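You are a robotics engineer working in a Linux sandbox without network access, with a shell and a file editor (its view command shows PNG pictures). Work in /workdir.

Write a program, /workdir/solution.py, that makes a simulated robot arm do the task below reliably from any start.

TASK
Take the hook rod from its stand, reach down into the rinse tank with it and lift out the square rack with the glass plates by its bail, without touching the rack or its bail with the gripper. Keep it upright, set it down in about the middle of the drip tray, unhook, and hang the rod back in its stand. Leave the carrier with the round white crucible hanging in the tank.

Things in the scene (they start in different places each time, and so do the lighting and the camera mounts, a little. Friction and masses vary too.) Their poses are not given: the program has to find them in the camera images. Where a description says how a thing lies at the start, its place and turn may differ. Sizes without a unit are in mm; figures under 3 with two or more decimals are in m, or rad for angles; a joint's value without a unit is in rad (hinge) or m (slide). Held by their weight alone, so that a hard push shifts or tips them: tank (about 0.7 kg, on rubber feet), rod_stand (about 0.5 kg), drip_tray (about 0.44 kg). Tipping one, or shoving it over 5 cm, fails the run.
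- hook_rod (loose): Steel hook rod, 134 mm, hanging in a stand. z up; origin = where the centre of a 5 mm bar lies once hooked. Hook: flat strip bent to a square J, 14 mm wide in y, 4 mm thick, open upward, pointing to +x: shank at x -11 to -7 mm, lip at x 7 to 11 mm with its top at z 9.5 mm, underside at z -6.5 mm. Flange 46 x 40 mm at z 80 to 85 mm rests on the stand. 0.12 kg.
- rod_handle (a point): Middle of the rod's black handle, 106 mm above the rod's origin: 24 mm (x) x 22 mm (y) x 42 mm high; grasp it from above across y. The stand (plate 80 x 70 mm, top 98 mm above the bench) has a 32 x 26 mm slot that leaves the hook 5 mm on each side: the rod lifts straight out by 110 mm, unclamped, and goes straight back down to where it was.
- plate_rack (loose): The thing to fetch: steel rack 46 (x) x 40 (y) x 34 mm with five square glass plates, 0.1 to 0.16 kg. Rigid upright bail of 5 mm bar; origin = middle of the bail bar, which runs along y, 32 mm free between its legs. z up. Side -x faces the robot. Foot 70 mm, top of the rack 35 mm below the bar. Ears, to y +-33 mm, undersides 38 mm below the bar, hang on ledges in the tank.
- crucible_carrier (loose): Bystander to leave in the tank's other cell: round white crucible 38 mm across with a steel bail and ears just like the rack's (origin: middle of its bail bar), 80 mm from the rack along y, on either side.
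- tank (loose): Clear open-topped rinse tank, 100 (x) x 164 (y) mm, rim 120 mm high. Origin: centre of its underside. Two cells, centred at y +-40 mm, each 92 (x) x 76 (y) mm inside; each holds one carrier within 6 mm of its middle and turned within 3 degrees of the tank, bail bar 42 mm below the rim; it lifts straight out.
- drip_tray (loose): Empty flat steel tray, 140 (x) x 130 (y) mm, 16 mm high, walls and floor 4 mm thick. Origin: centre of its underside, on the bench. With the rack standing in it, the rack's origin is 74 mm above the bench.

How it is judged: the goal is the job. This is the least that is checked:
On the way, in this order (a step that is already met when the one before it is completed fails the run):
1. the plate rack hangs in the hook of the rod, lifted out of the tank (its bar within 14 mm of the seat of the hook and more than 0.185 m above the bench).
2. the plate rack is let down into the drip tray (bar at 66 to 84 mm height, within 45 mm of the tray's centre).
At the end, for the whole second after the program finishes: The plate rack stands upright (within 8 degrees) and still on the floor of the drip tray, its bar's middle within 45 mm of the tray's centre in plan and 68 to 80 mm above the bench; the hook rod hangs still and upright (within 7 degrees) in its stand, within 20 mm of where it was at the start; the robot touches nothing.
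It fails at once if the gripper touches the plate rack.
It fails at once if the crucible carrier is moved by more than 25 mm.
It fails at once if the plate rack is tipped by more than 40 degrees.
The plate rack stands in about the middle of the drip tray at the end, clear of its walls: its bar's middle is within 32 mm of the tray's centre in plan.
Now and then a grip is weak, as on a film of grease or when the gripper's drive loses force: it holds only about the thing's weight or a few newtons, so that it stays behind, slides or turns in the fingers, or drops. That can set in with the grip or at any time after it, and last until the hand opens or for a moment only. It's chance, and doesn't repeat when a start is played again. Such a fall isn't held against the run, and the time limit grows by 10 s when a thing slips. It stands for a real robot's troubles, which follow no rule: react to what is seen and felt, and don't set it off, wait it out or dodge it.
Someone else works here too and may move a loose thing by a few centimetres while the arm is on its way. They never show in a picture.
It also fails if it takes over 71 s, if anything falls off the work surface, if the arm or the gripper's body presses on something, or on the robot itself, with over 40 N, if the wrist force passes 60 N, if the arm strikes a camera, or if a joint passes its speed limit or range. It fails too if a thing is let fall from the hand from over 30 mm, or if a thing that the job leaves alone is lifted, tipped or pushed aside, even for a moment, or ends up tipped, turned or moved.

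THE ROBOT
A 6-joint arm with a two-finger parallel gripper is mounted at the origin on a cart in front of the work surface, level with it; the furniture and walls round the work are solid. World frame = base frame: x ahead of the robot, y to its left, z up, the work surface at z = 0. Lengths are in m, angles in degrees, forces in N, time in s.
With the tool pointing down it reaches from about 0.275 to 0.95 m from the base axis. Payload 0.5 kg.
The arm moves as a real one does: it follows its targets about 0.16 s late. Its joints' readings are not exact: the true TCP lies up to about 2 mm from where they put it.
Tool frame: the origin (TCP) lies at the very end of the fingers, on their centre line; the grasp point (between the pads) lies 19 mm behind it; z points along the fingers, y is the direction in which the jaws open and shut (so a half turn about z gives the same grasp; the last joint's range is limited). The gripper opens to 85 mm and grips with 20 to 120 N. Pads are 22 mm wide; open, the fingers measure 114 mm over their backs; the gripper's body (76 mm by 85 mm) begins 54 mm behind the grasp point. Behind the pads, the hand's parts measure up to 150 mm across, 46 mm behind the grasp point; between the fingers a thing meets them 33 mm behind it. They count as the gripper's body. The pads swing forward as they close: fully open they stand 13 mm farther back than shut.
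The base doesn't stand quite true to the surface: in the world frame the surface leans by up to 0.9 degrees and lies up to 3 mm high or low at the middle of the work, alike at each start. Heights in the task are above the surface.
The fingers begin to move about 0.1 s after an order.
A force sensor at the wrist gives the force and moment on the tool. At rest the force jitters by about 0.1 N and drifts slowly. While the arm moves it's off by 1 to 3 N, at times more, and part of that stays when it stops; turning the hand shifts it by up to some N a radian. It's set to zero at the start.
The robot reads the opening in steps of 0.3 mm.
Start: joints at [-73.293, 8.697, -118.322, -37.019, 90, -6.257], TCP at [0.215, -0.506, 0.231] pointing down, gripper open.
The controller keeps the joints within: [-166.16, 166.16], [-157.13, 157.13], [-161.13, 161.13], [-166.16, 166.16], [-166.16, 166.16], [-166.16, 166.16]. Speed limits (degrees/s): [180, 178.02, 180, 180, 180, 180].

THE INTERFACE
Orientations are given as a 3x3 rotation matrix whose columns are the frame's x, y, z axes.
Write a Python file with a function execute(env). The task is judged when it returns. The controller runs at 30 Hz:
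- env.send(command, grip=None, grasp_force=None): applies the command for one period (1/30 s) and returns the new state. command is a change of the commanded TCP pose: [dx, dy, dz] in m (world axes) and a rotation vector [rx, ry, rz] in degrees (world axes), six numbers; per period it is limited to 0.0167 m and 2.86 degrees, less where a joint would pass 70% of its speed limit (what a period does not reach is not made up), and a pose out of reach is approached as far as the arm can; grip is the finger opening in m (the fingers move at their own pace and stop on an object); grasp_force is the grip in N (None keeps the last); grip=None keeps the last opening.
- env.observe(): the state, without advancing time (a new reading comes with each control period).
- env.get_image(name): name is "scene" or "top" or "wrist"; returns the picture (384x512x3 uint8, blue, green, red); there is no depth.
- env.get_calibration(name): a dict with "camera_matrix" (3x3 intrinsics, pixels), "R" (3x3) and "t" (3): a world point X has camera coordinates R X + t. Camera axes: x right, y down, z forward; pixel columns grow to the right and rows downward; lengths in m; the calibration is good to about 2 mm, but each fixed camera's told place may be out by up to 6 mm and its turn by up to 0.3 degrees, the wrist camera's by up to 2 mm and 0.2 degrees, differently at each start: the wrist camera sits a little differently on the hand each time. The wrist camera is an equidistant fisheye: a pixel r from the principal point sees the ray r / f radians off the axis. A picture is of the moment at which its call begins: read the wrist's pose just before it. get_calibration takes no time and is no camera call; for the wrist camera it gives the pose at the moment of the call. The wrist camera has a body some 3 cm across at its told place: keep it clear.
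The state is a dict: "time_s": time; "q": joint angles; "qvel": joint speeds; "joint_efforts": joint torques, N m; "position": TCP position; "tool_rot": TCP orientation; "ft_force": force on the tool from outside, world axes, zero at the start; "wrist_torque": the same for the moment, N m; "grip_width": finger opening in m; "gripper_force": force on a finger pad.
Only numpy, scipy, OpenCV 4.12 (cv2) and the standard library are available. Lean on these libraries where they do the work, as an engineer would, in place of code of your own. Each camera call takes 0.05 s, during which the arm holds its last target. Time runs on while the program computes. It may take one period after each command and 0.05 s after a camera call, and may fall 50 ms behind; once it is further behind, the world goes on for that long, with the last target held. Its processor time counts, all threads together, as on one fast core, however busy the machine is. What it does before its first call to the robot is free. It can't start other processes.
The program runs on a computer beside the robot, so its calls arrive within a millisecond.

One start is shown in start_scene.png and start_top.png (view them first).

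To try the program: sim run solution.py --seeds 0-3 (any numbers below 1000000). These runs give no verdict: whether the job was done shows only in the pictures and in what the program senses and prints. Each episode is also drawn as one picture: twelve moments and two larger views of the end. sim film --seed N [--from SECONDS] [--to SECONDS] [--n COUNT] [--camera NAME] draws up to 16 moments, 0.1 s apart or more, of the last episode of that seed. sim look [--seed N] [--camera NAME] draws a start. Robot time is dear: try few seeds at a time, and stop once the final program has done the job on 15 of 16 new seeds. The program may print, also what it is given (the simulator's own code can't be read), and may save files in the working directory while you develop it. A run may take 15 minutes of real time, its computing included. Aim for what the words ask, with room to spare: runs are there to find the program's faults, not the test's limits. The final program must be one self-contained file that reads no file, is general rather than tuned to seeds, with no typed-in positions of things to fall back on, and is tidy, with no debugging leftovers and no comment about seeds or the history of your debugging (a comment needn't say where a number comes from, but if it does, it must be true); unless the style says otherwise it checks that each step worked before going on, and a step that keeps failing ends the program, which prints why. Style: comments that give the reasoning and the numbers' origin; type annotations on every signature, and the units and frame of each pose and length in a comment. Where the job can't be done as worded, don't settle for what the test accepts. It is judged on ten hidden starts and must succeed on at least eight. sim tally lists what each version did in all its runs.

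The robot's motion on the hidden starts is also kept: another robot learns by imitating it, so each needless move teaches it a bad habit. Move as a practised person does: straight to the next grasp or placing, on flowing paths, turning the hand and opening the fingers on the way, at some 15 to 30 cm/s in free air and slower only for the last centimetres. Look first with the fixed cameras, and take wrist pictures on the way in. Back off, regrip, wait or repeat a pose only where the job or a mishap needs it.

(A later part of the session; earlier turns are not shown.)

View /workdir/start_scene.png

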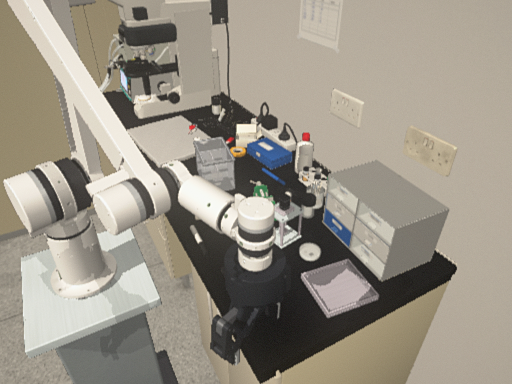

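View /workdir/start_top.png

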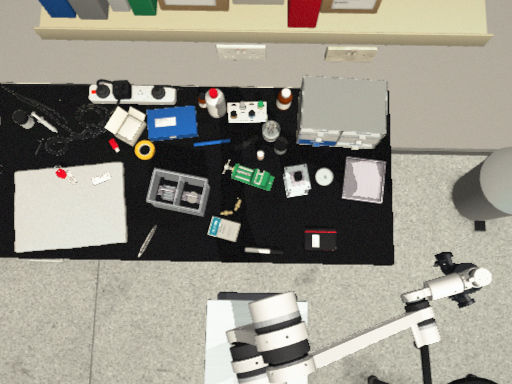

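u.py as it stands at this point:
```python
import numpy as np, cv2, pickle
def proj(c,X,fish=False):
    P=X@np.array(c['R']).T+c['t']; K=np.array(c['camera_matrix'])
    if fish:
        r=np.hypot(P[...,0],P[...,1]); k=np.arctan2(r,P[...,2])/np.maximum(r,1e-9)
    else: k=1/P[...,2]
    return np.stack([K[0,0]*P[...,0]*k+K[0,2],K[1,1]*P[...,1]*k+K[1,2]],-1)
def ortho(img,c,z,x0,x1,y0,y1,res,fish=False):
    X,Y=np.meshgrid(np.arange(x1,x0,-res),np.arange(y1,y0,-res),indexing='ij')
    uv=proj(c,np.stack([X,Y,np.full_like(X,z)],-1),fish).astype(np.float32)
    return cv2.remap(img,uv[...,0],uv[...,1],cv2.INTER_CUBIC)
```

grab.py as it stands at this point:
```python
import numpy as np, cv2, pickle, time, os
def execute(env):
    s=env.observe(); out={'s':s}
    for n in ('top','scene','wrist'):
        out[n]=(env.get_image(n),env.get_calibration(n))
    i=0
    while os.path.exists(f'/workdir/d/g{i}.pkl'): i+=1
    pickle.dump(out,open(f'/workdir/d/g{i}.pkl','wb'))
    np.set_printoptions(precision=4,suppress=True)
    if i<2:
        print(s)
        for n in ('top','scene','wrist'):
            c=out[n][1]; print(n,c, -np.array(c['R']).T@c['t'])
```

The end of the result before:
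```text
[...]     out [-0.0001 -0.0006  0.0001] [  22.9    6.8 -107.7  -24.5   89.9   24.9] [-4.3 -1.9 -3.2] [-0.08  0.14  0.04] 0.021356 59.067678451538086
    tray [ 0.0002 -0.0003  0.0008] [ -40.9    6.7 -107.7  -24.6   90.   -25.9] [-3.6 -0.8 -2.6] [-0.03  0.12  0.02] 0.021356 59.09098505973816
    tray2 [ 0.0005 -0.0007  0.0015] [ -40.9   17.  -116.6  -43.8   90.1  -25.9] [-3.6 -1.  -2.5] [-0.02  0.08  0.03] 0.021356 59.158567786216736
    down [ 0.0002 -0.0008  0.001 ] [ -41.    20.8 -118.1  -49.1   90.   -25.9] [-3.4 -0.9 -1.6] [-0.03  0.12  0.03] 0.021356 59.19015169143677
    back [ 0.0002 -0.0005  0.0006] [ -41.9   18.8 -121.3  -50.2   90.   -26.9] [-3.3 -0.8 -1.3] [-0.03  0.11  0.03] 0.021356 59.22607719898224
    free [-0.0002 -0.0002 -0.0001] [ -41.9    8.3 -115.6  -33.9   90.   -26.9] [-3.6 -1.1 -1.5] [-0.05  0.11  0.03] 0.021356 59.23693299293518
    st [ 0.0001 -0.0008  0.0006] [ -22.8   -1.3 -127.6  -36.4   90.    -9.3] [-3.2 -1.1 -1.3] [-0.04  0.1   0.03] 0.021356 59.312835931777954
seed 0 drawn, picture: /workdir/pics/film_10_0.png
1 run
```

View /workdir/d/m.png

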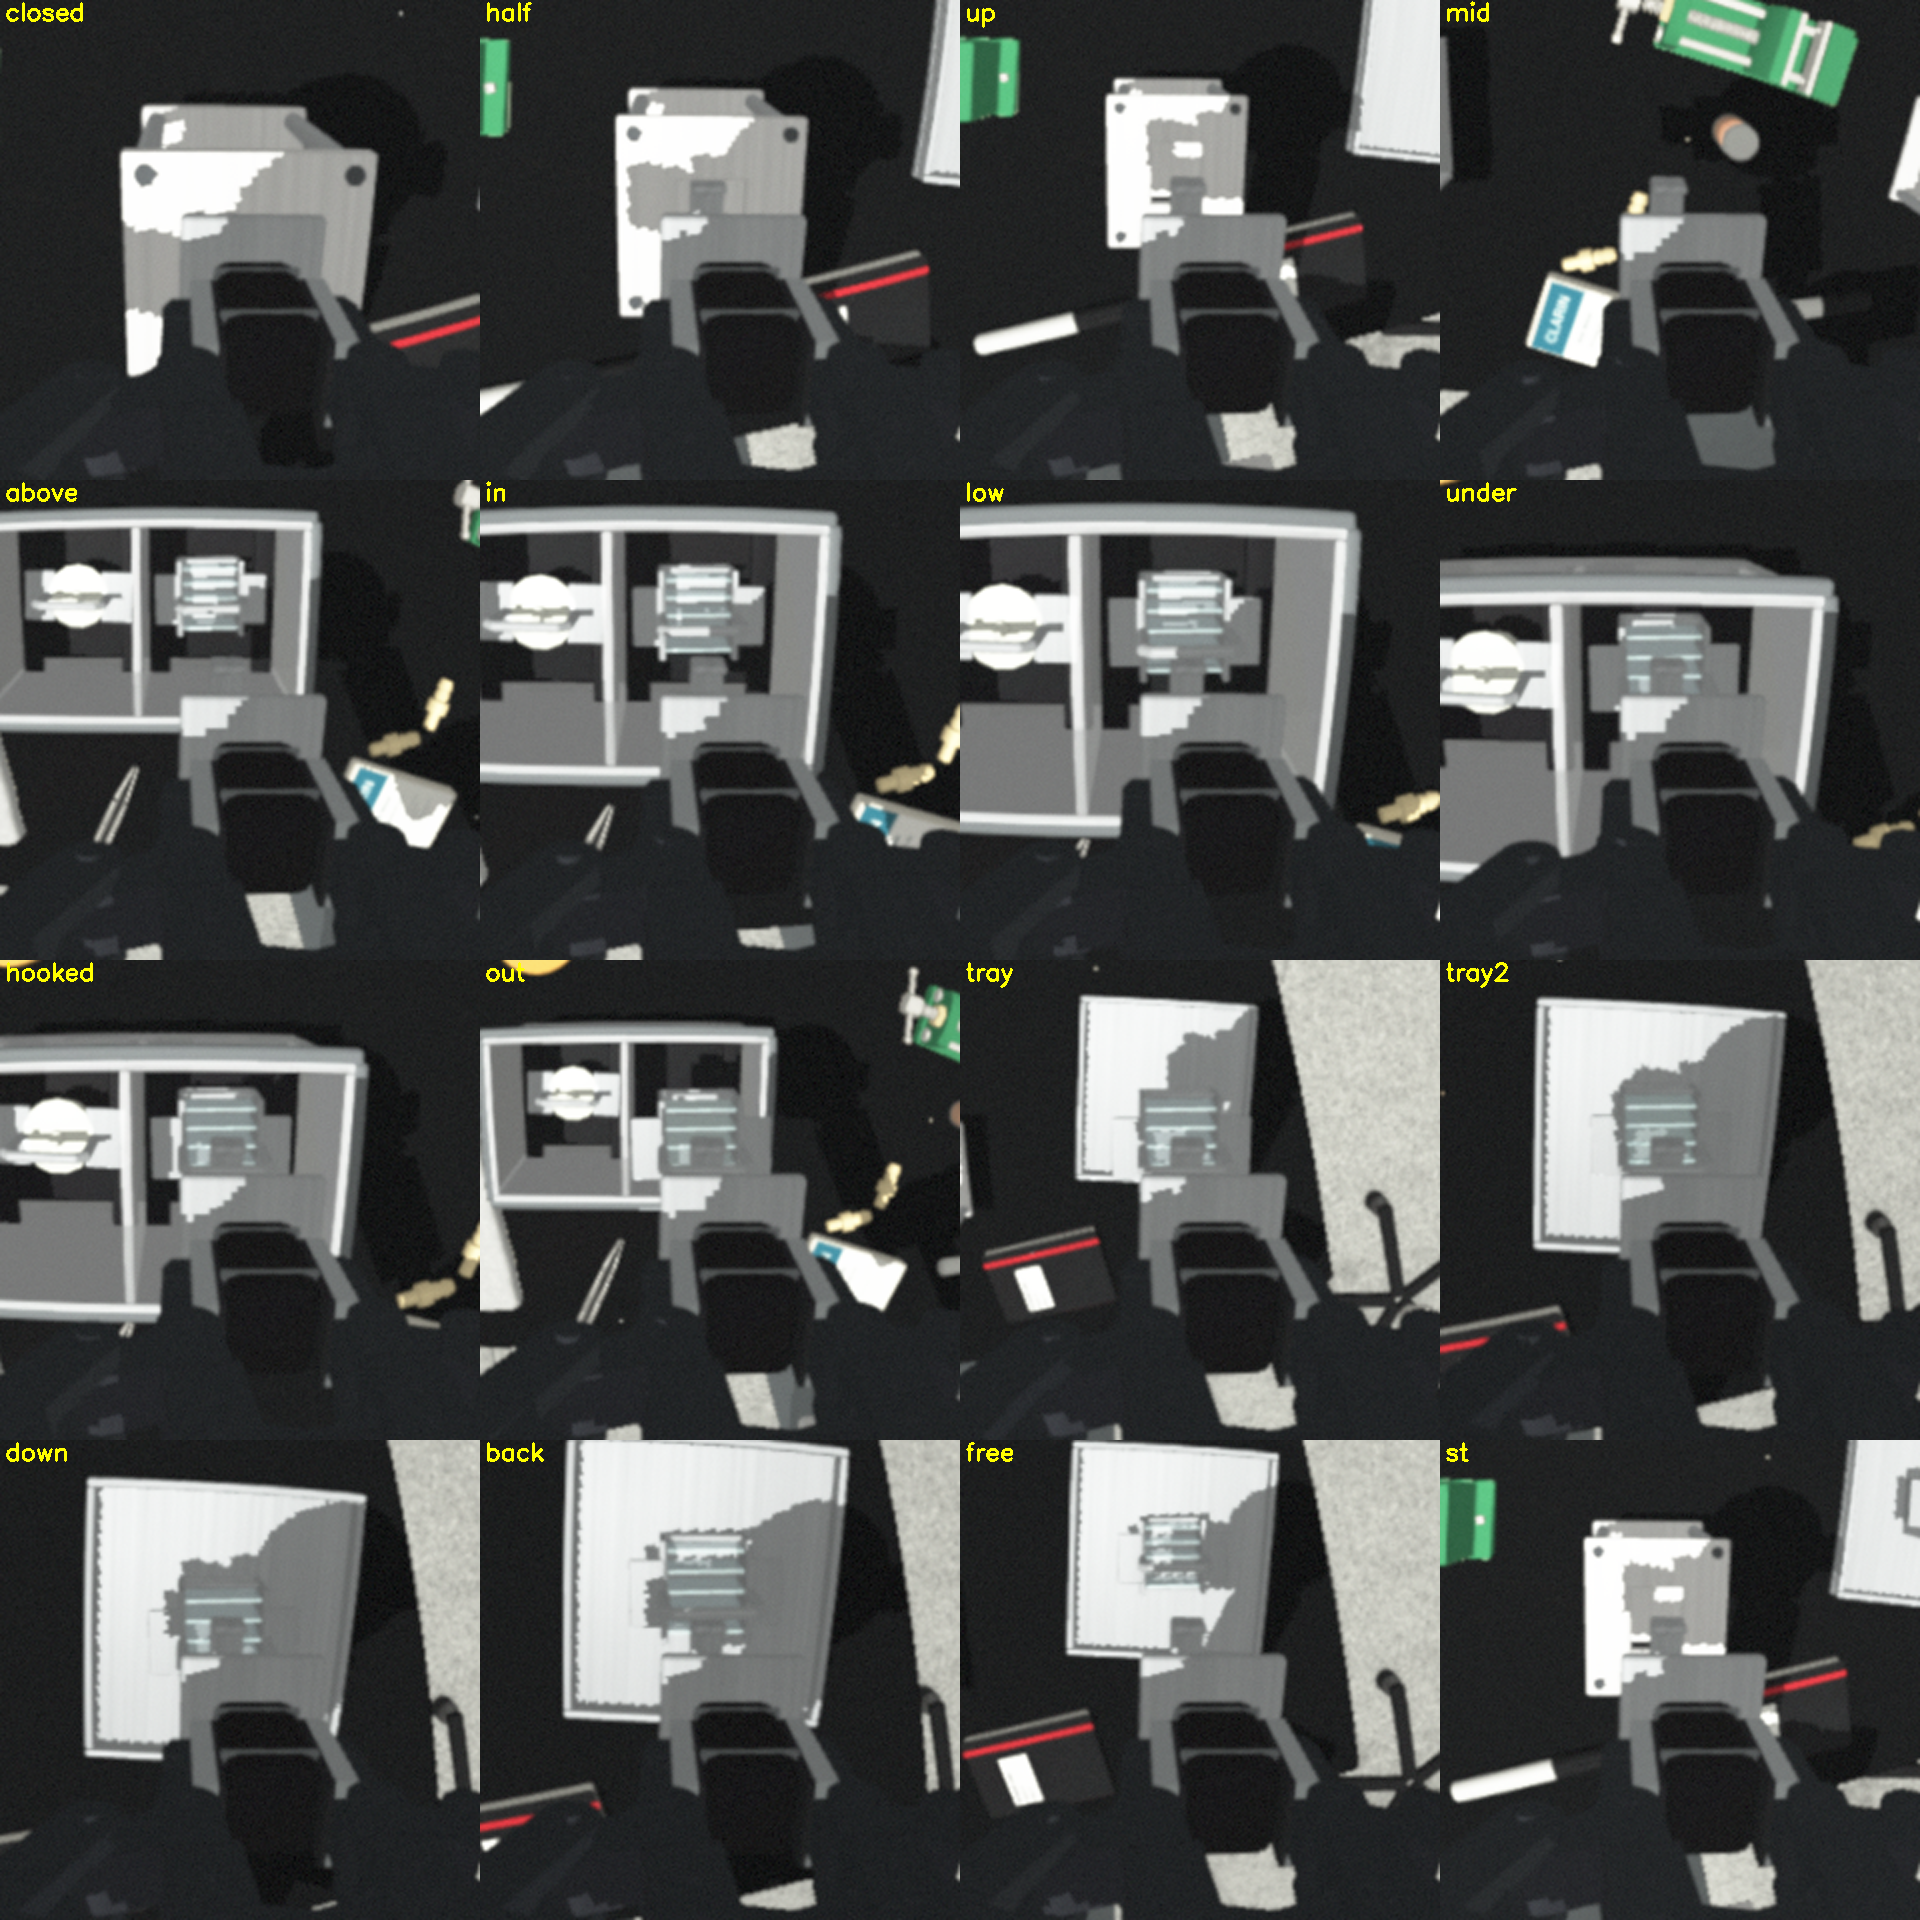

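```bash
cd /workdir; cat >> u.py <<'E'
def plot(t,series,fn,W=1800,H=200):
    ims=[]
    for name,y in series:
        y=np.array(y,float).reshape(len(t),-1); im=np.full((H,W,3),255,np.uint8); lo,hi=y.min(),y.max()+1e-9
        xs=(np.array(t)-t[0])/(t[-1]-t[0])*(W-1)
        for s in range(int(t[0])+1,int(t[-1])+1):
            x=int((s-t[0])/(t[-1]-t[0])*(W-1)); cv2.line(im,(x,0),(x,H),(220,220,220)); cv2.putText(im,str(s),(x,H-3),0,.4,(0,0,0))
        for k in range(y.shape[1]):
            cv2.polylines(im,[np.c_[xs,H-10-(y[:,k]-lo)/(hi-lo)*(H-20)].astype(np.int32)],False,[(0,0,255),(0,150,0),(255,0,0)][k%3])
        cv2.putText(im,f'{name} {lo:.4f}..{hi:.4f}',(5,15),0,.5,(0,0,0)); cv2.line(im,(0,0),(W,0),(0,0,0)); ims.append(im)
    cv2.imwrite(fn,np.vstack(ims))
E
python3 -c "
from u import *
sh,log=pickle.load(open('d/ex2.pkl','rb'))
t=[s['time_s'] for _,s in log]; G=lambda k:np.array([s[k] for _,s in log])
plot(t,[('z',G('position')[:,2]),('err',G('position')-np.array([p for p,_ in log])),('fxy',G('ft_force')[:,:2]),('fz',np.clip(G('ft_force')[:,2],-5,2)),('tq',np.clip(G('wrist_torque'),-.2,.2)),('w',np.clip(G('grip_width'),0,.025)),('gf',G('gripper_force'))],'d/m.png')"
```

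View /workdir/d/m.png

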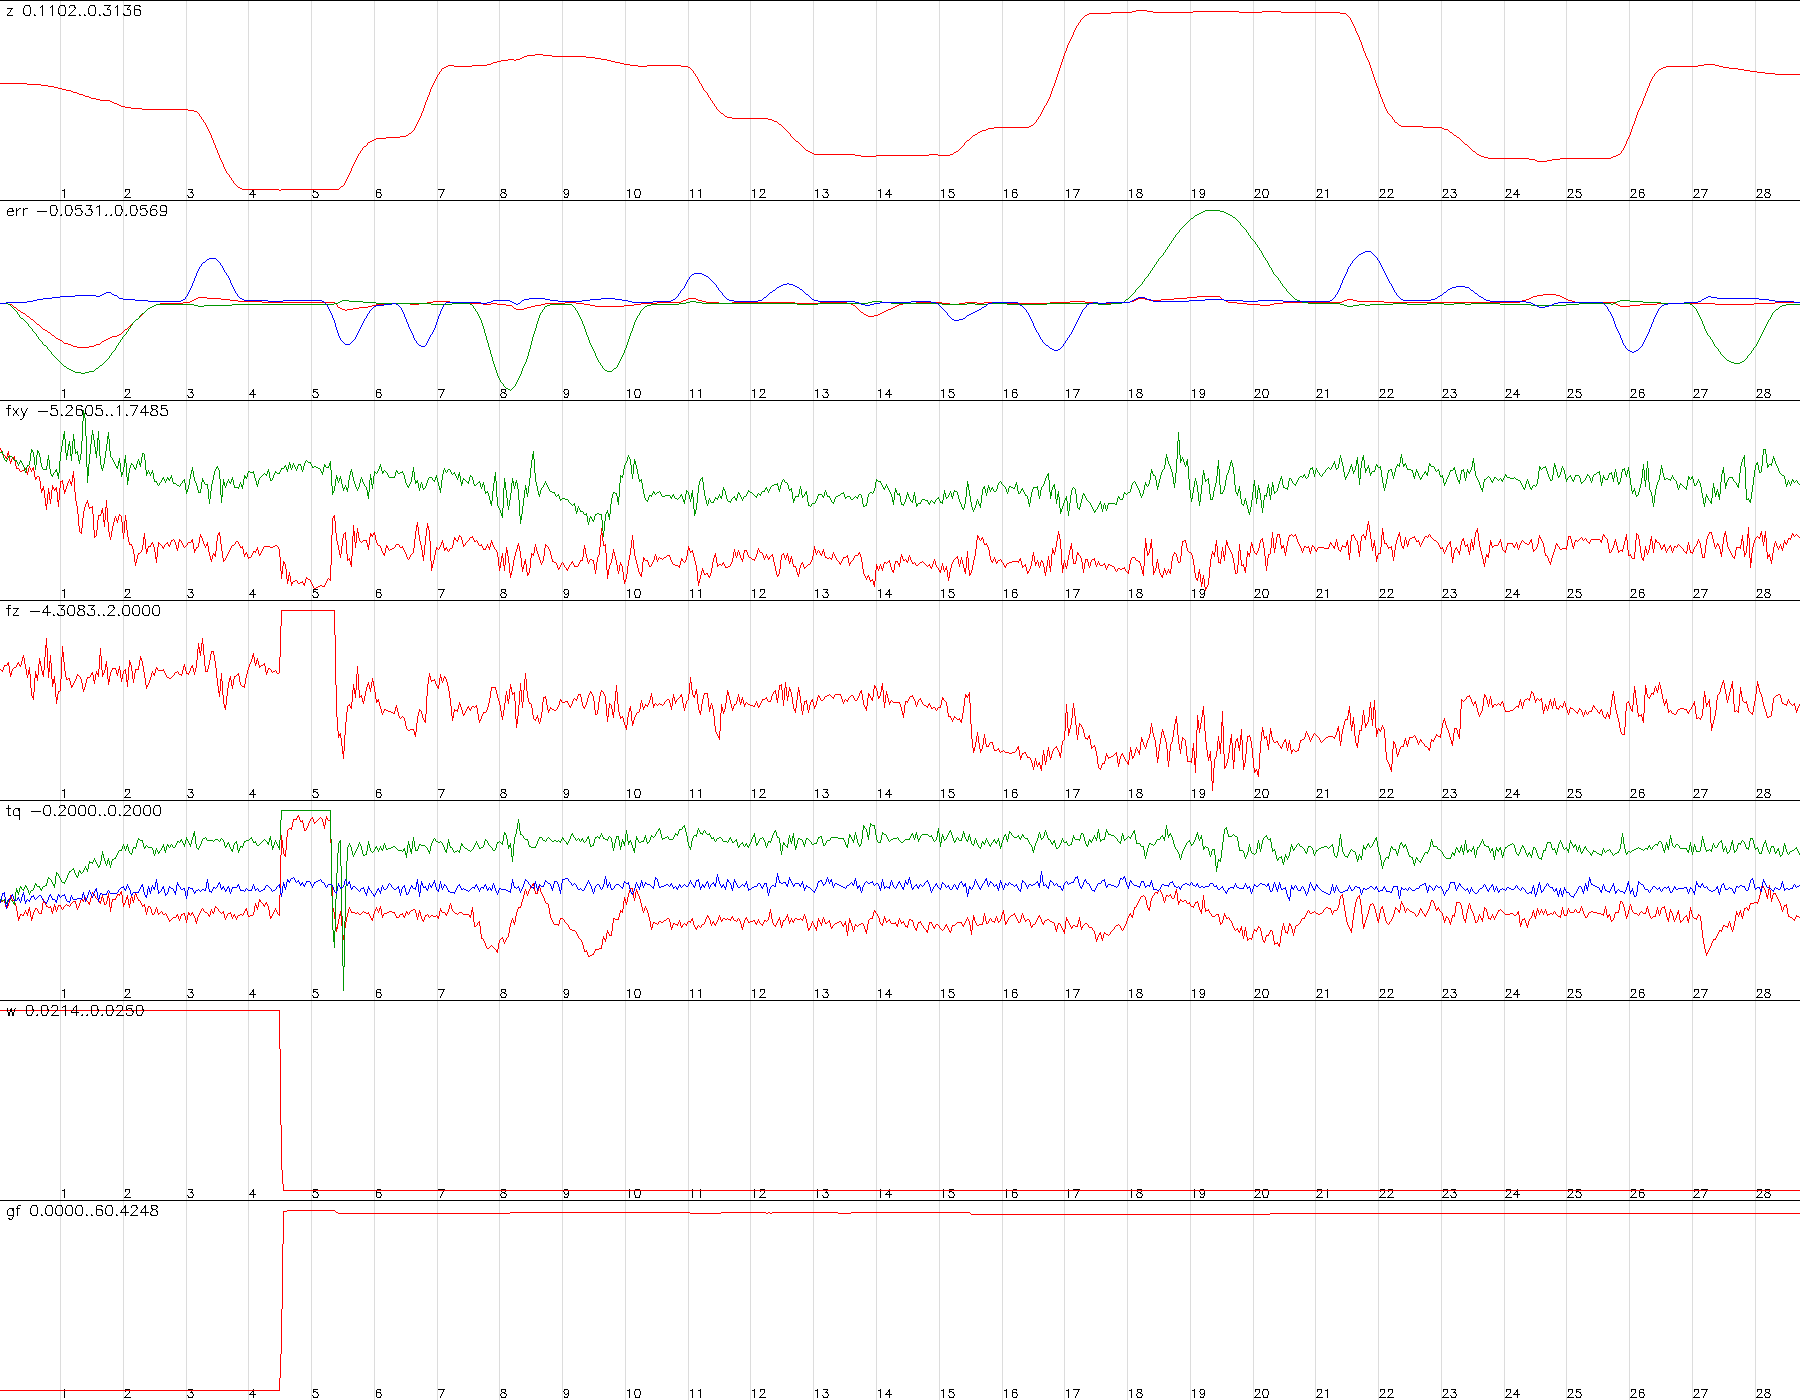

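```bash
cd /workdir; cat > meas.py <<'E'
from u import *
from scipy.spatial.transform import Rotation as Ro
sh=pickle.load(open('d/ex1.pkl','rb'))[0]; s2=pickle.load(open('d/ex2.pkl','rb'))[0]; D={x[0]:x for x in sh+s2}
def rect(v,p,R,h=0.045,res=0.0002):
    a=np.arange(h,-h,-res); X,Y=np.meshgrid(a,a,indexing='ij')
    P=np.stack([X,Y,0*X],-1)@R.T+p; uv=proj(v[2],P,True).astype(np.float32)
    im=cv2.remap(v[3],uv[...,0],uv[...,1],cv2.INTER_CUBIC)
    return im
def grid(im):
    for k in range(25,450,50):
        for j in range(25,450,50): cv2.circle(im,(k,j),2 if (k,j)!=(225,225) else 4,(0,0,255),-1)
    return im
def cyan(im):
    f=im.astype(float); c=((f[...,0]+f[...,1])/2-f[...,2])
    return cv2.cvtColor(np.clip(c*6+40,0,255).astype(np.uint8),cv2.COLOR_GRAY2BGR)
R=Ro.from_euler('z',-2,degrees=True).as_matrix()
a=[rect(D[k],np.array([.5095,.281,.043]),R) for k in ('t0','t2','t3','low')]
b=[grid(cyan(x)) for x in a]; a=[grid(x) for x in a]
v=D['mid']; T=v[1]['tool_rot']@np.diag([1,-1,-1])
c=[grid(rect(v,v[1]['position']+T@[0,0,z-.092],T)) for z in (.127,.085,.0095,-.0065)]
cv2.imwrite('d/m.png',np.vstack([np.hstack(x) for x in (a,b,c)]))
E
python3 meas.py
```

View /workdir/d/m.png

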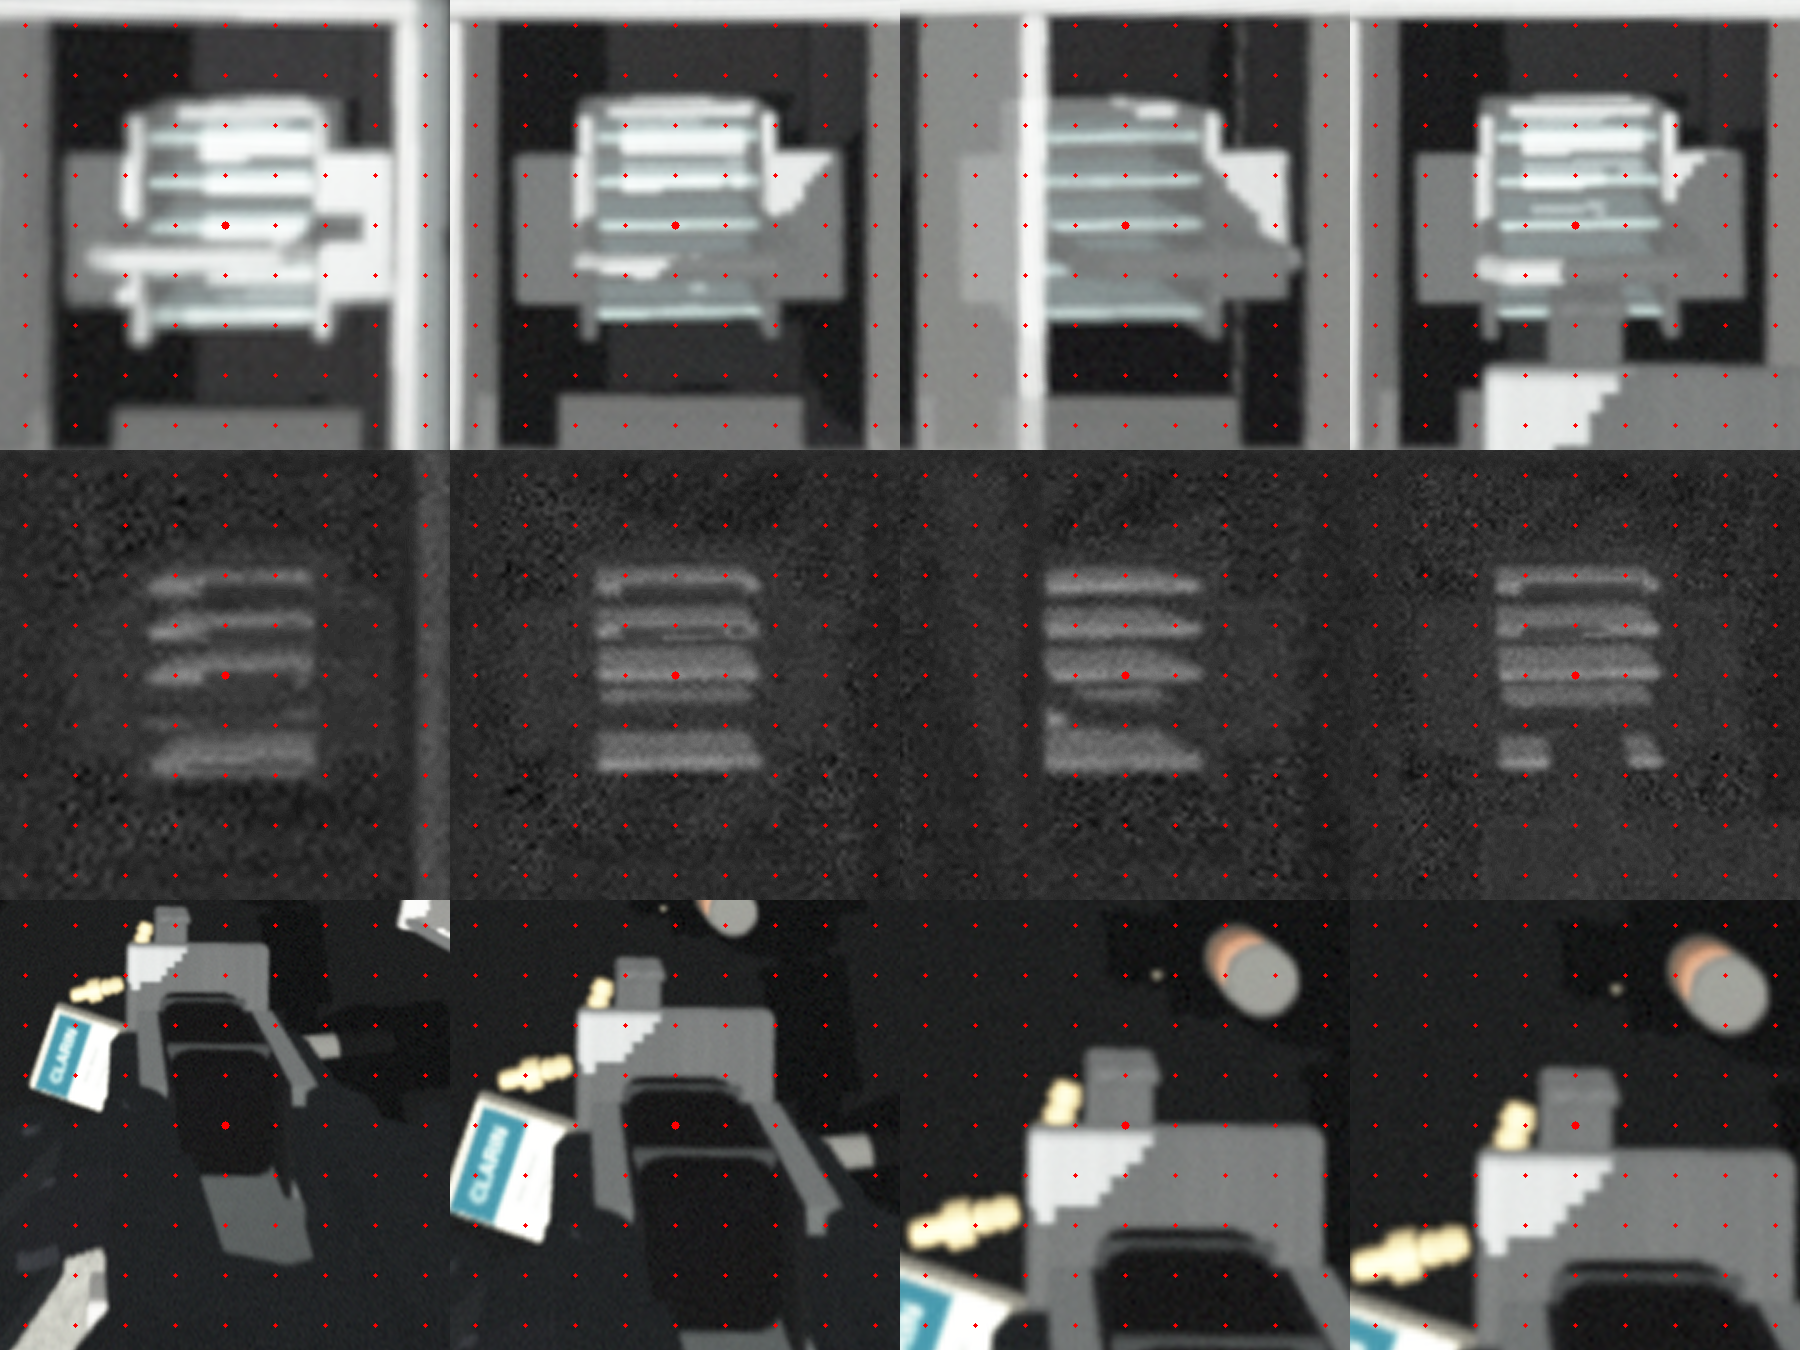

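```bash
cd /workdir; cat > p1.py <<'E'
"""Fetch the plate rack from the rinse tank with the hook rod and stand it in the drip tray.

Every thing is found by fitting a few of its straight edges to a picture: first roughly in the
top camera, then in wrist pictures taken on the way in, which also follow a thing that someone
has moved. The rod is measured in the hand with the same camera, so that the camera's mounting
error drops out between hook and bail, and so that a slip is seen.

Units are m, rad, N and s. "World" is the robot's base frame. The "hand frame" is the tool frame
turned half a turn about its x: origin at the TCP, z up and x towards the wrist camera when the
tool points down. A pose is six numbers: x, y, z, then roll, pitch, yaw about fixed axes.
"""
from __future__ import annotations

from dataclasses import dataclass
from typing import Any, Callable

import cv2
import numpy as np
from scipy.optimize import least_squares
from scipy.spatial.transform import Rotation

Array = np.ndarray
MM = 1e-3
DEG = np.pi / 180
TOOL_TO_HAND = np.diag([1.0, -1.0, -1.0])


def rotation(pose: Array) -> Array:
    """The 3x3 rotation matrix of a pose (or a stack of them for a stack of poses)."""
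    return Rotation.from_euler("xyz", pose[..., 3:]).as_matrix()


def place(pose: Array, points: Array) -> Array:
    """Points given in a thing's frame (m), in the frame that its pose is given in."""
    return np.asarray(points) @ rotation(pose).T + pose[:3]


def wrap(angle: float, period: float) -> float:
    """The angle nearest to zero among those a whole number of periods apart (rad)."""
    return (angle + period / 2) % period - period / 2


# ---------------------------------------------------------------- what the things look like

@dataclass(frozen=True)
class Line:
    """A straight feature parallel to the x or y axis of a thing; mm, in the thing's frame."""
    axis: int       # the axis across the line: 0 for x, 1 for y
    offset: float   # its place on that axis
    start: float    # its extent along the other axis
    stop: float
    z: float
    kind: str       # "edge": brighter towards the thing's middle; "dark_edge": darker there;
    #                 "ridge": a thin bright strip; "handle": a broad dark patch


def outline(half_x: float, half_y: float, z: float, kind: str) -> list[Line]:
    """A rectangle's sides (mm, thing's frame), stopping 4 mm short of its blurred corners."""
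    return [Line(axis, side * across, 4 - along, along - 4, z, kind)
            for axis, across, along in ((0, half_x, half_y), (1, half_y, half_x))
            for side in (1, -1)]


class Model:
    """A thing's lines, and points spread along them with their outward normals (m, its frame)."""

    def __init__(self, lines: list[Line], per_line: int) -> None:
        self.lines = lines
        self.per_line = per_line
        points, normals = [], []
        for line in lines:
            normal = np.eye(3)[line.axis]
            for along in np.linspace(line.start, line.stop, per_line):
                points.append(line.offset * normal + along * np.eye(3)[1 - line.axis] + [0, 0, line.z])
                normals.append(np.copysign(normal, line.offset))
        self.points = np.array(points) * MM
        self.normals = np.array(normals)
        self.kinds = np.repeat([line.kind for line in lines], per_line)


# Sizes are the task's, unless marked as measured in wrist pictures.
STAND = Model(outline(40, 35, 98, "edge"), 12)                  # origin on the bench
STAND_WITH_ROD = Model(STAND.lines + [Line(1, 0, -4, 8, 98, "handle")], 12)
TRAY = Model(outline(70, 65, 16, "edge"), 12)
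# The top faces of the tank's 4 mm walls and of its divider show as bright strips.
TANK = Model(outline(48, 80, 120, "ridge") + [Line(1, 0, -42, 42, 120, "ridge")], 12)
# In the arm's shadow the bail is as grey as what lies behind it, but the ears always stand out
# against the dark ledges. Measured: they are 30 mm wide and level with the rack's top.
EARS = Model([Line(1, side * 33, -12, 12, -35, "edge") for side in (1, -1)]
             + [Line(0, x, side * 24, side * 31, -35, "edge") for x in (15, -15) for side in (1, -1)], 6)
# The rod as the wrist camera sees it from the front: flange, hook, and (measured) the foot of
# the black handle and a grey ring on it, which show against any background.
ROD = Model([Line(0, 23, -17, 17, 80, "edge"), Line(1, 20, 13, 21, 85, "edge"),
             Line(1, -20, 13, 21, 85, "edge"), Line(0, 11, -5, 5, -6.5, "edge"),
             Line(1, 7, 0, 8, -2.5, "edge"), Line(1, -7, 0, 8, -2.5, "edge"),
             Line(0, 12, -6, 6, 91, "dark_edge"), Line(0, 12, -6, 6, 119, "ridge")], 6)


# ---------------------------------------------------------------- finding things in pictures

@dataclass(frozen=True)
class View:
    """A picture with its camera. A point X has camera coordinates rot @ X + shift (m)."""
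    colour: Array
    grey: Array
    matrix: Array
    rot: Array
    shift: Array
    fisheye: bool

    def project(self, points: Array) -> Array:
        """Pixels (column, row) of points (m) in the view's frame, for any leading shape."""
        cam = points @ self.rot.T + self.shift
        if self.fisheye:
            radius = np.maximum(np.hypot(cam[..., 0], cam[..., 1]), 1e-9)
            scale = np.arctan2(radius, cam[..., 2]) / radius
        else:
            scale = 1 / cam[..., 2]
        return cam[..., :2] * scale[..., None] * np.diag(self.matrix)[:2] + self.matrix[:2, 2]

    def seen_from(self, rot: Array, origin: Array) -> View:
        """The same view for points given in another frame (its axes and origin, m, world)."""
        return View(self.colour, self.grey, self.matrix, self.rot @ rot,
                    self.rot @ origin + self.shift, self.fisheye)


def sample(image: Array, pixels: Array) -> Array:
    """Interpolated image values at a 2-D grid of pixels; beyond the border nothing changes."""
    return cv2.remap(image, pixels.astype(np.float32), None, cv2.INTER_LINEAR,
                     borderMode=cv2.BORDER_REPLICATE)


def contrast(kind: str, inner: Array, middle: Array, outer: Array) -> Array:
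    """How much three grey levels across a line look like its kind, from 0 to 1.

    It is a ratio and saturates, so that a feature counts the same in light and in shadow.
    """
    if kind == "edge":
        bright, dark, full = inner, outer, 0.4
    elif kind == "dark_edge":
        bright, dark, full = outer, inner, 0.4
    elif kind == "ridge":
        bright, dark, full = middle, np.maximum(inner, outer), 0.15
    else:
        bright, dark, full = np.minimum(inner, outer), middle, 0.4
    return np.clip((bright - dark) / (bright + dark + 30) / full, 0, 1)


def search(view: View, model: Model, guess: Array, reach: tuple[float, float], turns: Array,
           cell: float) -> tuple[Array, float]:
    """Best upright pose (world) of a flat model, and its score from 0 to 1, by trying them all.

    Tried are places within reach (m, world x and y) of the guess, on a grid of cell (m), and the
    guess's yaw plus each of turns (rad). The picture is redrawn on the model's plane and turned,
    so that each line is a box filter. The geometric mean asks for all the lines at once.
    """
    size = int(np.abs(model.points[:, :2]).max() / cell) + 2
    span = int(np.hypot(*reach) / cell)
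    half = span + size
    ticks = np.arange(-half, half + 1) * cell
    grid = np.stack(np.meshgrid(ticks, ticks, [model.points[0, 2]], indexing="ij"), -1)[:, :, 0]
    plan = sample(view.grey, view.project(grid + guess[:3]))
    places = grid[size:-size, size:-size, :2]
    best, best_score = guess, 0.0
    for yaw in guess[5] + turns:
        turned = cv2.warpAffine(plan, cv2.getRotationMatrix2D((half, half), -yaw / DEG, 1), plan.shape)
        product = np.ones(places.shape[:2], np.float32)
        for line in model.lines:
            gap = round({"ridge": 5.5, "handle": 24}.get(line.kind, 3) * MM / cell)
            gap *= -1 if line.offset < 0 else 1
            match = contrast(line.kind, np.roll(turned, gap, line.axis), turned,
                             np.roll(turned, -gap, line.axis))
            length = max(1, round(abs(line.stop - line.start) * MM / cell))
            match = cv2.blur(match, (1, length) if line.axis else (length, 1))
            centre = np.roll([line.offset, (line.start + line.stop) / 2], line.axis)
            i, j = size + np.round(centre * MM / cell).astype(int)
            product *= match[i:i + 2 * span + 1, j:j + 2 * span + 1] + 0.01
        shifts = places @ np.array([[np.cos(yaw), np.sin(yaw)], [-np.sin(yaw), np.cos(yaw)]])
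        product[(np.abs(shifts[..., 0]) > reach[0]) | (np.abs(shifts[..., 1]) > reach[1])] = 0
        peak = np.unravel_index(product.argmax(), product.shape)
        score = float(product[peak]) ** (1 / len(model.lines))
        if score > best_score:
            best, best_score = np.r_[guess[:2] + shifts[peak], guess[2], 0, 0, yaw], score
    return best, best_score


def scan(view: View, model: Model, poses: Array, steps: Array) -> tuple[Array, Array, Array, Array]:
    """Look across the model's lines, for a stack of poses in the view's frame.

    For each pose and point: its pixel, its normal in the picture, and at each of steps (pixels
    along that normal) the contrast and a signal that peaks exactly on the feature.
    """
    axes = rotation(poses).transpose(0, 2, 1)
    points = model.points @ axes + poses[:, None, :3]
    pixels = view.project(points).reshape(-1, 2)
    normals = view.project(points + MM * model.normals @ axes).reshape(-1, 2) - pixels
    along = view.project(points + MM * np.cross([0, 0, 1], model.normals) @ axes).reshape(-1, 2) - pixels
    along /= np.linalg.norm(along, axis=1, keepdims=True)
    normals -= along * np.sum(normals * along, axis=1, keepdims=True)
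    per_mm = np.linalg.norm(normals, axis=1)
    normals /= per_mm[:, None]
    kinds = np.tile(model.kinds, len(poses))
    # An edge is blurred over some 3 pixels; a ridge is left behind 4 mm from its middle.
    gap = np.where(kinds == "ridge", np.maximum(4 * per_mm, 2), 1.5)[:, None]
    inner, middle, outer = (sample(view.grey, pixels[:, None] + (steps + side * gap)[..., None] * normals[:, None])
                            for side in (-1, 0, 1))
    match = np.zeros_like(middle)
    for kind in set(model.kinds):
        rows = kinds == kind
        match[rows] = contrast(kind, inner[rows], middle[rows], outer[rows])
    signal = np.where((kinds == "ridge")[:, None], middle, np.abs(inner - outer))
    return pixels, normals, match, signal


@dataclass(frozen=True)
class Estimate:
    """A pose, its covariance (m and rad squared), and the share of the model that was seen."""
    pose: Array
    cov: Array
    support: float = 0.0


def refine(view: View, model: Model, prior: Estimate, start: Array) -> Estimate:
    """Fit the model's lines to the picture, beginning at the pose start and weighing the prior."""
    whiten = np.linalg.cholesky(np.linalg.inv(prior.cov)).T
    # The points of one line err together: count each line as one reading good to 0.4 pixel.
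    noise = 0.4 * np.sqrt(model.per_line)
    pose = start
    for window in (4.0, 2.0):
        steps = np.arange(-window, window + 0.01, 0.25)
        pixels, normals, match, signal = scan(view, model, pose[None], steps)
        # Of the places that look right, take the strongest, leaning to the nearer.
        peaks = (match > 0.3) * signal
        pick = np.argmax(peaks * np.exp(-0.5 * (steps / window) ** 2), axis=1)
        around = np.abs(steps - steps[pick][:, None]) <= 2.0
        weights = np.clip(peaks - 0.7 * peaks[np.arange(len(pick)), pick][:, None], 0, None) * around
        found = weights.sum(axis=1) > 0
        targets = pixels + normals * (weights @ steps / (weights.sum(axis=1) + 1e-9))[:, None]

        def misfit(trial: Array) -> Array:
            return np.sum((view.project(place(trial, model.points)) - targets) * normals, axis=1)

        def residuals(trial: Array) -> Array:
            error = misfit(trial)[found]
            # Cauchy loss on the picture only: shadows and clutter give stray points.
            robust = np.sign(error) * 0.7 * np.sqrt(np.log1p((error / 0.7) ** 2))
            return np.r_[robust / noise, whiten @ (trial - prior.pose)]

        fit = least_squares(residuals, pose, x_scale=np.sqrt(np.diag(prior.cov)), max_nfev=6)
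        pose = fit.x
    support = float(np.mean(found & (np.abs(misfit(pose)) < 1.0)))
    return Estimate(pose, np.linalg.inv(fit.jac.T @ fit.jac), support)


def spread(xy: float, z: float, yaw: float, roll: float = 1e-4, pitch: float = 1e-4) -> Array:
    """A pose covariance from standard deviations (m and rad); upright unless told otherwise."""
    return np.diag(np.square([xy, xy, z, roll, pitch, yaw]))


def glass_tint(view: View, pose: Array) -> float:
    """How blue-green (share of the brightness) it is where a rack at pose would have its plates.

    Measured: the plates' top edges cover 36 x 32 mm. The ears beside them serve as the white
    reference, which takes out the colour of the light.
    """
    def tint(xs: Array, ys: Array) -> float:
        grid = np.stack(np.meshgrid(xs, ys, [-35.0]), -1)[:, :, 0] * MM
        blue, green, red = sample(view.colour, view.project(place(pose, grid))).reshape(-1, 3).T + 10.0
        return float(np.mean(1 - 2 * red / (blue + green)))

    return (tint(np.linspace(-2, 19, 15), np.linspace(-13, 13, 9))
            - tint(np.linspace(0, 12, 5), np.array([-29, -25, 25, 29])))
E
cat > t1.py <<'E'
from p1 import *
import pickle,time
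cv2.setNumThreads(1); np.set_printoptions(precision=4,suppress=True,linewidth=200)
def mk(img,c,f): return View(img,cv2.cvtColor(img,cv2.COLOR_BGR2GRAY).astype(np.float32),np.array(c['camera_matrix']),np.array(c['R']),np.array(c['t']),f)
def show(e): return f"{np.round(e.pose[:3]*1e3,1)} {np.round(e.pose[3:]/DEG,1)} sd {np.round(np.sqrt(np.diag(e.cov))[:3]*1e3,1)} sup {e.support:.2f}"
if __name__=='__main__':
  for i in range(8):
    g=pickle.load(open(f'd/g{i}.pkl','rb')); v=mk(*g['top'],False); t=time.time()
    print(i,[(lambda r:(np.round(r[0][:2],3).tolist(),round(r[0][5]/DEG),round(r[1],2)))(search(v,m,np.array([.52,0,0,0,0,0.]),(.22,.5),np.arange(-90,90,5)*DEG,.003)) for m in (TRAY,STAND_WITH_ROD,TANK)],round(time.time()-t,2))
  sh=pickle.load(open('d/ex1.pkl','rb'))[0]; s2=pickle.load(open('d/ex2.pkl','rb'))[0]; D={x[0]:x for x in sh+s2}; D['tray0']=sh[1]
  for m,p,keys in ((STAND,[.464,-.126,0,0,0,-.26],'tray0 s26 s20 s16 pre closed half up st'),(TANK,[.515,.318,0,0,0,0],'mid t0 t1 t2 t3 above in low under out'),(TRAY,[.476,-.333,0,0,0,-.3],'start tray0 s26 tray tray2 down free'),(EARS,[.515,.278,.078,0,0,0],'t0 t1 t2 t3 above in low under')):
    for k in keys.split():
        v=mk(D[k][3],D[k][2],True); t=time.time(); p=np.array(p,float)
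        q,sc=search(v,m,p,(.05,.05),np.arange(-15,16,5)*DEG,.002) if m is not EARS else search(v,m,p,(.009,.009),np.array([0.]),.001); t1=time.time()
        e=refine(v,m,Estimate(q,spread(.01,.004,.1)),q)
        print(k,round(sc,2),q[:2],show(e),round(t1-t,3),round(time.time()-t1,3), (glass_tint(v,e.pose),glass_tint(v,e.pose+[0,.08,0,0,0,0])) if m is EARS else '')
    print()
  for x in s2[1:]:
    v=mk(x[3],x[2],True).seen_from(x[1]['tool_rot']@TOOL_TO_HAND,x[1]['position']); q=np.array([0,0,-.092,0,0,0.])
    print(x[0],show(refine(v,ROD,Estimate(q,spread(.003,.004,.01,.005,.03)),q)),round(glass_tint(v,q),3))
E
OMP_NUM_THREADS=1 python3 t1.py
```

```text
0 [([0.521, -0.226], 35, 0.95), ([0.433, -0.029], -20, 0.81), ([0.478, 0.245], -20, 0.82)] 0.52
1 [([0.476, -0.332], -20, 0.84), ([0.464, -0.128], -15, 0.81), ([0.514, 0.318], 0, 0.72)] 0.52
2 [([0.556, -0.285], 0, 0.9), ([0.451, -0.117], 0, 0.85), ([0.547, 0.228], 0, 0.63)] 0.52
3 [([0.47, -0.325], -15, 0.81), ([0.458, 0.081], -10, 0.82), ([0.474, 0.323], 15, 0.82)] 0.54
4 [([0.504, -0.291], -5, 0.77), ([0.463, -0.097], -15, 0.77), ([0.542, 0.255], -15, 0.54)] 0.54
5 [([0.517, -0.237], 20, 0.96), ([0.408, -0.07], -25, 0.74), ([0.537, 0.25], 10, 0.66)] 0.52
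6 [([0.532, -0.347], -5, 0.91), ([0.443, -0.086], 20, 0.61), ([0.474, 0.286], 15, 0.74)] 0.53
7 [([0.497, -0.224], -15, 0.84), ([0.439, 0.003], 40, 0.67), ([0.472, 0.267], -25, 0.71)] 0.54
tray0 0.79 [ 0.4596 -0.1269] [ 461.7 -130.6    4.3] [  0.   0. -13.] sd [0.8 1.5 2.2] sup 0.88 0.004 0.015 
s26 0.86 [ 0.461  -0.1294] [ 461.7 -126.6    3.4] [ -0.    0.  -13.4] sd [0.5 0.3 1.7] sup 0.98 0.004 0.007 
s20 0.87 [ 0.461  -0.1294] [ 461.2 -127.     1.7] [  0.    0.  -13.5] sd [0.5 0.3 1.2] sup 0.94 0.004 0.007 
s16 0.86 [ 0.461  -0.1294] [ 460.9 -127.2    0.7] [  0.   -0.  -13.5] sd [0.5 0.2 1. ] sup 0.90 0.004 0.007 
pre 0.65 [ 0.4616 -0.1274] [ 460.5 -127.6   -0.4] [  0.   -0.  -13.4] sd [0.4 0.3 0.8] sup 0.58 0.004 0.008 
closed 0.61 [ 0.469  -0.1299] [ 472.4 -130.5    0.2] [  0.   -0.  -13.6] sd [0.3 0.2 0.9] sup 0.56 0.003 0.008 
half 0.71 [ 0.4715 -0.1293] [ 470.5 -129.5    2.7] [  0.    0.  -12.8] sd [0.4 0.3 1.6] sup 0.56 0.004 0.007 
up 0.68 [ 0.466  -0.1263] [ 468.9 -128.5    2.6] [ -0.    0.  -13.5] sd [0.5 0.3 2.2] sup 0.67 0.003 0.007 
st 0.73 [ 0.4591 -0.1288] [ 461.2 -126.6    3.1] [ -0.    0.  -13.7] sd [0.5 0.3 1.8] sup 0.73 0.004 0.007 

mid 0.67 [0.509 0.318] [508.8 319.1  -1.1] [-0. -0. -2.] sd [0.4 0.9 1.2] sup 1.00 0.006 0.008 
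t0 0.71 [0.509 0.318] [508.9 319.2  -1.2] [ 0.  -0.  -2.1] sd [0.4 0.5 1.1] sup 0.92 0.006 0.008 
t1 0.81 [0.509 0.32 ] [508.7 319.7  -2.2] [ 0.  -0.  -2.1] sd [0.3 0.3 0.9] sup 0.95 0.006 0.009 
t2 0.65 [0.509 0.318] [508.8 319.1  -2.5] [ 0.  -0.  -1.9] sd [0.2 0.2 0.5] sup 0.95 0.006 0.008 
t3 0.86 [0.511 0.32 ] [509.1 319.4  -2.8] [ 0. -0. -2.] sd [0.2 0.2 0.5] sup 1.00 0.007 0.009 
above 0.69 [0.509 0.32 ] [508.8 319.6  -2.3] [ 0.  -0.  -2.1] sd [0.3 0.3 0.9] sup 0.85 0.007 0.008 
in 0.61 [0.511 0.318] [509.  319.1  -2.3] [ 0.  -0.  -1.9] sd [0.3 0.2 0.6] sup 0.88 0.007 0.011 
low 0.57 [0.511 0.318] [509.3 318.7  -2.2] [ 0.  -0.  -1.7] sd [0.2 0.2 0.4] sup 0.88 0.007 0.009 
under 0.48 [0.511 0.318] [509.3 318.7  -2.2] [-0.  -0.  -1.7] sd [0.3 0.2 0.5] sup 0.77 0.007 0.008 
out 0.57 [0.511 0.32 ] [508.8 320.   -1.9] [-0.  -0.  -2.2] sd [0.4 0.4 1.4] sup 0.80 0.007 0.008 

start 0.9 [ 0.4705 -0.3439] [ 469.3 -343.1    0.7] [ -0.  -0. -18.] sd [1.3 1.8 3.1] sup 0.54 0.005 0.009 
tray0 1.01 [ 0.4722 -0.3318] [ 473.7 -331.8    0.5] [  0.   -0.  -17.7] sd [0.5 0.4 1.5] sup 1.00 0.005 0.008 
s26 0.86 [ 0.4728 -0.3299] [ 473.6 -330.7    0.3] [  0.   -0.  -17.9] sd [0.5 1.  1.7] sup 0.94 0.005 0.008 
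tray 0.78 [ 0.4722 -0.3318] [ 474.  -331.7    2.1] [ -0.    0.  -17.6] sd [0.5 0.5 2.1] sup 0.77 0.005 0.007 
tray2 0.81 [ 0.4741 -0.3324] [ 473.3 -332.2   -0.4] [  0.   -0.  -17.7] sd [0.4 0.3 1.2] sup 0.83 0.005 0.008 
down 0.91 [ 0.476 -0.333] [ 473.1 -332.4   -0.9] [ -0.   -0.  -17.8] sd [0.4 0.3 1. ] sup 0.81 0.005 0.007 
free 0.78 [ 0.4741 -0.3324] [ 473.5 -331.8    0.6] [ -0.   -0.  -17.8] sd [0.5 0.4 1.6] sup 0.83 0.005 0.007 

t0 0.64 [0.508 0.278] [509.4 278.2  81.2] [ 0.   0.  -1.3] sd [0.5 1.  3.3] sup 0.81 0.001 0.008 (0.019572980886374505, -0.016700765573056185)
t1 0.98 [0.51 0.28] [509.  280.6  77.7] [ 0.   0.  -1.1] sd [0.4 0.4 2.6] sup 1.00 0.001 0.007 (0.025842704695228848, -0.016297118972564743)
t2 0.99 [0.508 0.28 ] [508.9 280.2  76.7] [ 0.   0.  -1.2] sd [0.4 0.3 1.9] sup 1.00 0.001 0.007 (0.02921564167954976, -0.01669295000198242)
t3 0.45 [0.509 0.282] [508.9 281.1  77.3] [ 0.  -0.  -0.8] sd [1.5 1.5 3.2] sup 0.47 0.001 0.007 (0.04187471484703305, -0.020488967293404204)
above 0.99 [0.509 0.28 ] [508.9 280.5  77.1] [ 0.   0.  -1.3] sd [0.4 0.4 2.5] sup 1.00 0.001 0.006 (0.021404688057337258, -0.01735592493889779)
in 0.99 [0.508 0.28 ] [508.9 280.2  76.7] [ 0.   0.  -1.3] sd [0.4 0.3 1.9] sup 1.00 0.001 0.006 (0.028267652171192988, -0.017038921157617837)
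low 0.97 [0.508 0.28 ] [509.2 280.   77. ] [ 0.   0.  -1.1] sd [0.4 0.3 1.5] sup 1.00 0.001 0.006 (0.031248027755377314, -0.01704768427224824)
under 0.47 [0.509 0.28 ] [509.4 280.   77. ] [ 0.  0. -1.] sd [0.5 0.3 1.7] sup 0.81 0.001 0.006 (0.03782769163117576, -0.019595136028371388)

closed [  1.6   1.6 -91.8] [ 0.  -0.8 -0. ] sd [1.1 0.4 3.2] sup 0.35 0.002
half [  1.4  -0.5 -94.9] [ 0.  -1.4 -0.1] sd [1.  0.6 1.8] sup 0.44 0.006
up [  1.   -0.3 -94.1] [-0.  -1.  -0.1] sd [1.1 0.6 2. ] sup 0.38 -0.002
mid [ -0.1  -0.3 -94.2] [ 0.  -0.6 -0.2] sd [0.4 0.3 1.2] sup 0.77 -0.017
above [ -0.6  -0.8 -95.5] [-0.1 -0.6  0. ] sd [0.5 0.5 1.3] sup 0.58 0.01
in [  1.9   0.1 -83.4] [ 0.3  1.  -0.4] sd [0.4 0.3 1.1] sup 0.75 0.022
low [  0.1  -0.2 -94.9] [ 0.1 -0.8 -0.1] sd [1.2 0.4 3. ] sup 0.52 0.027
under [  1.7  -0.4 -91.4] [-0.  -0.8 -0.1] sd [1.1 0.5 3.6] sup 0.35 0.044
hooked [  1.5  -0.4 -91.8] [-0.  -0.8 -0. ] sd [1.1 0.5 3.6] sup 0.38 0.042
out [  0.9  -0.5 -95.3] [ 0.  -1.3 -0. ] sd [1.1 0.5 1.3] sup 0.48 0.04
tray [  1.3  -0.3 -94.1] [ 0.  -1.2 -0.1] sd [1.1 0.5 1.2] sup 0.50 0.043
tray2 [  1.8   0.1 -91.5] [-0.  -0.8 -0.1] sd [1.1 1.  3.5] sup 0.38 0.049
down [  1.5  -0.9 -91.4] [ 0.  -0.7 -0.1] sd [1.1 0.6 3.6] sup 0.29 0.041
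back [  1.6   0.  -91.5] [-0.  -0.7 -0. ] sd [1.  3.  3.3] sup 0.27 0.029
free [  1.4  -0.4 -94.2] [-0.1 -1.3 -0.1] sd [1.  0.5 1.2] sup 0.50 -0.001
st [  1.6   0.3 -92. ] [-0.  -0.8 -0.1] sd [1.1 1.  3.4] sup 0.38 0.0
```

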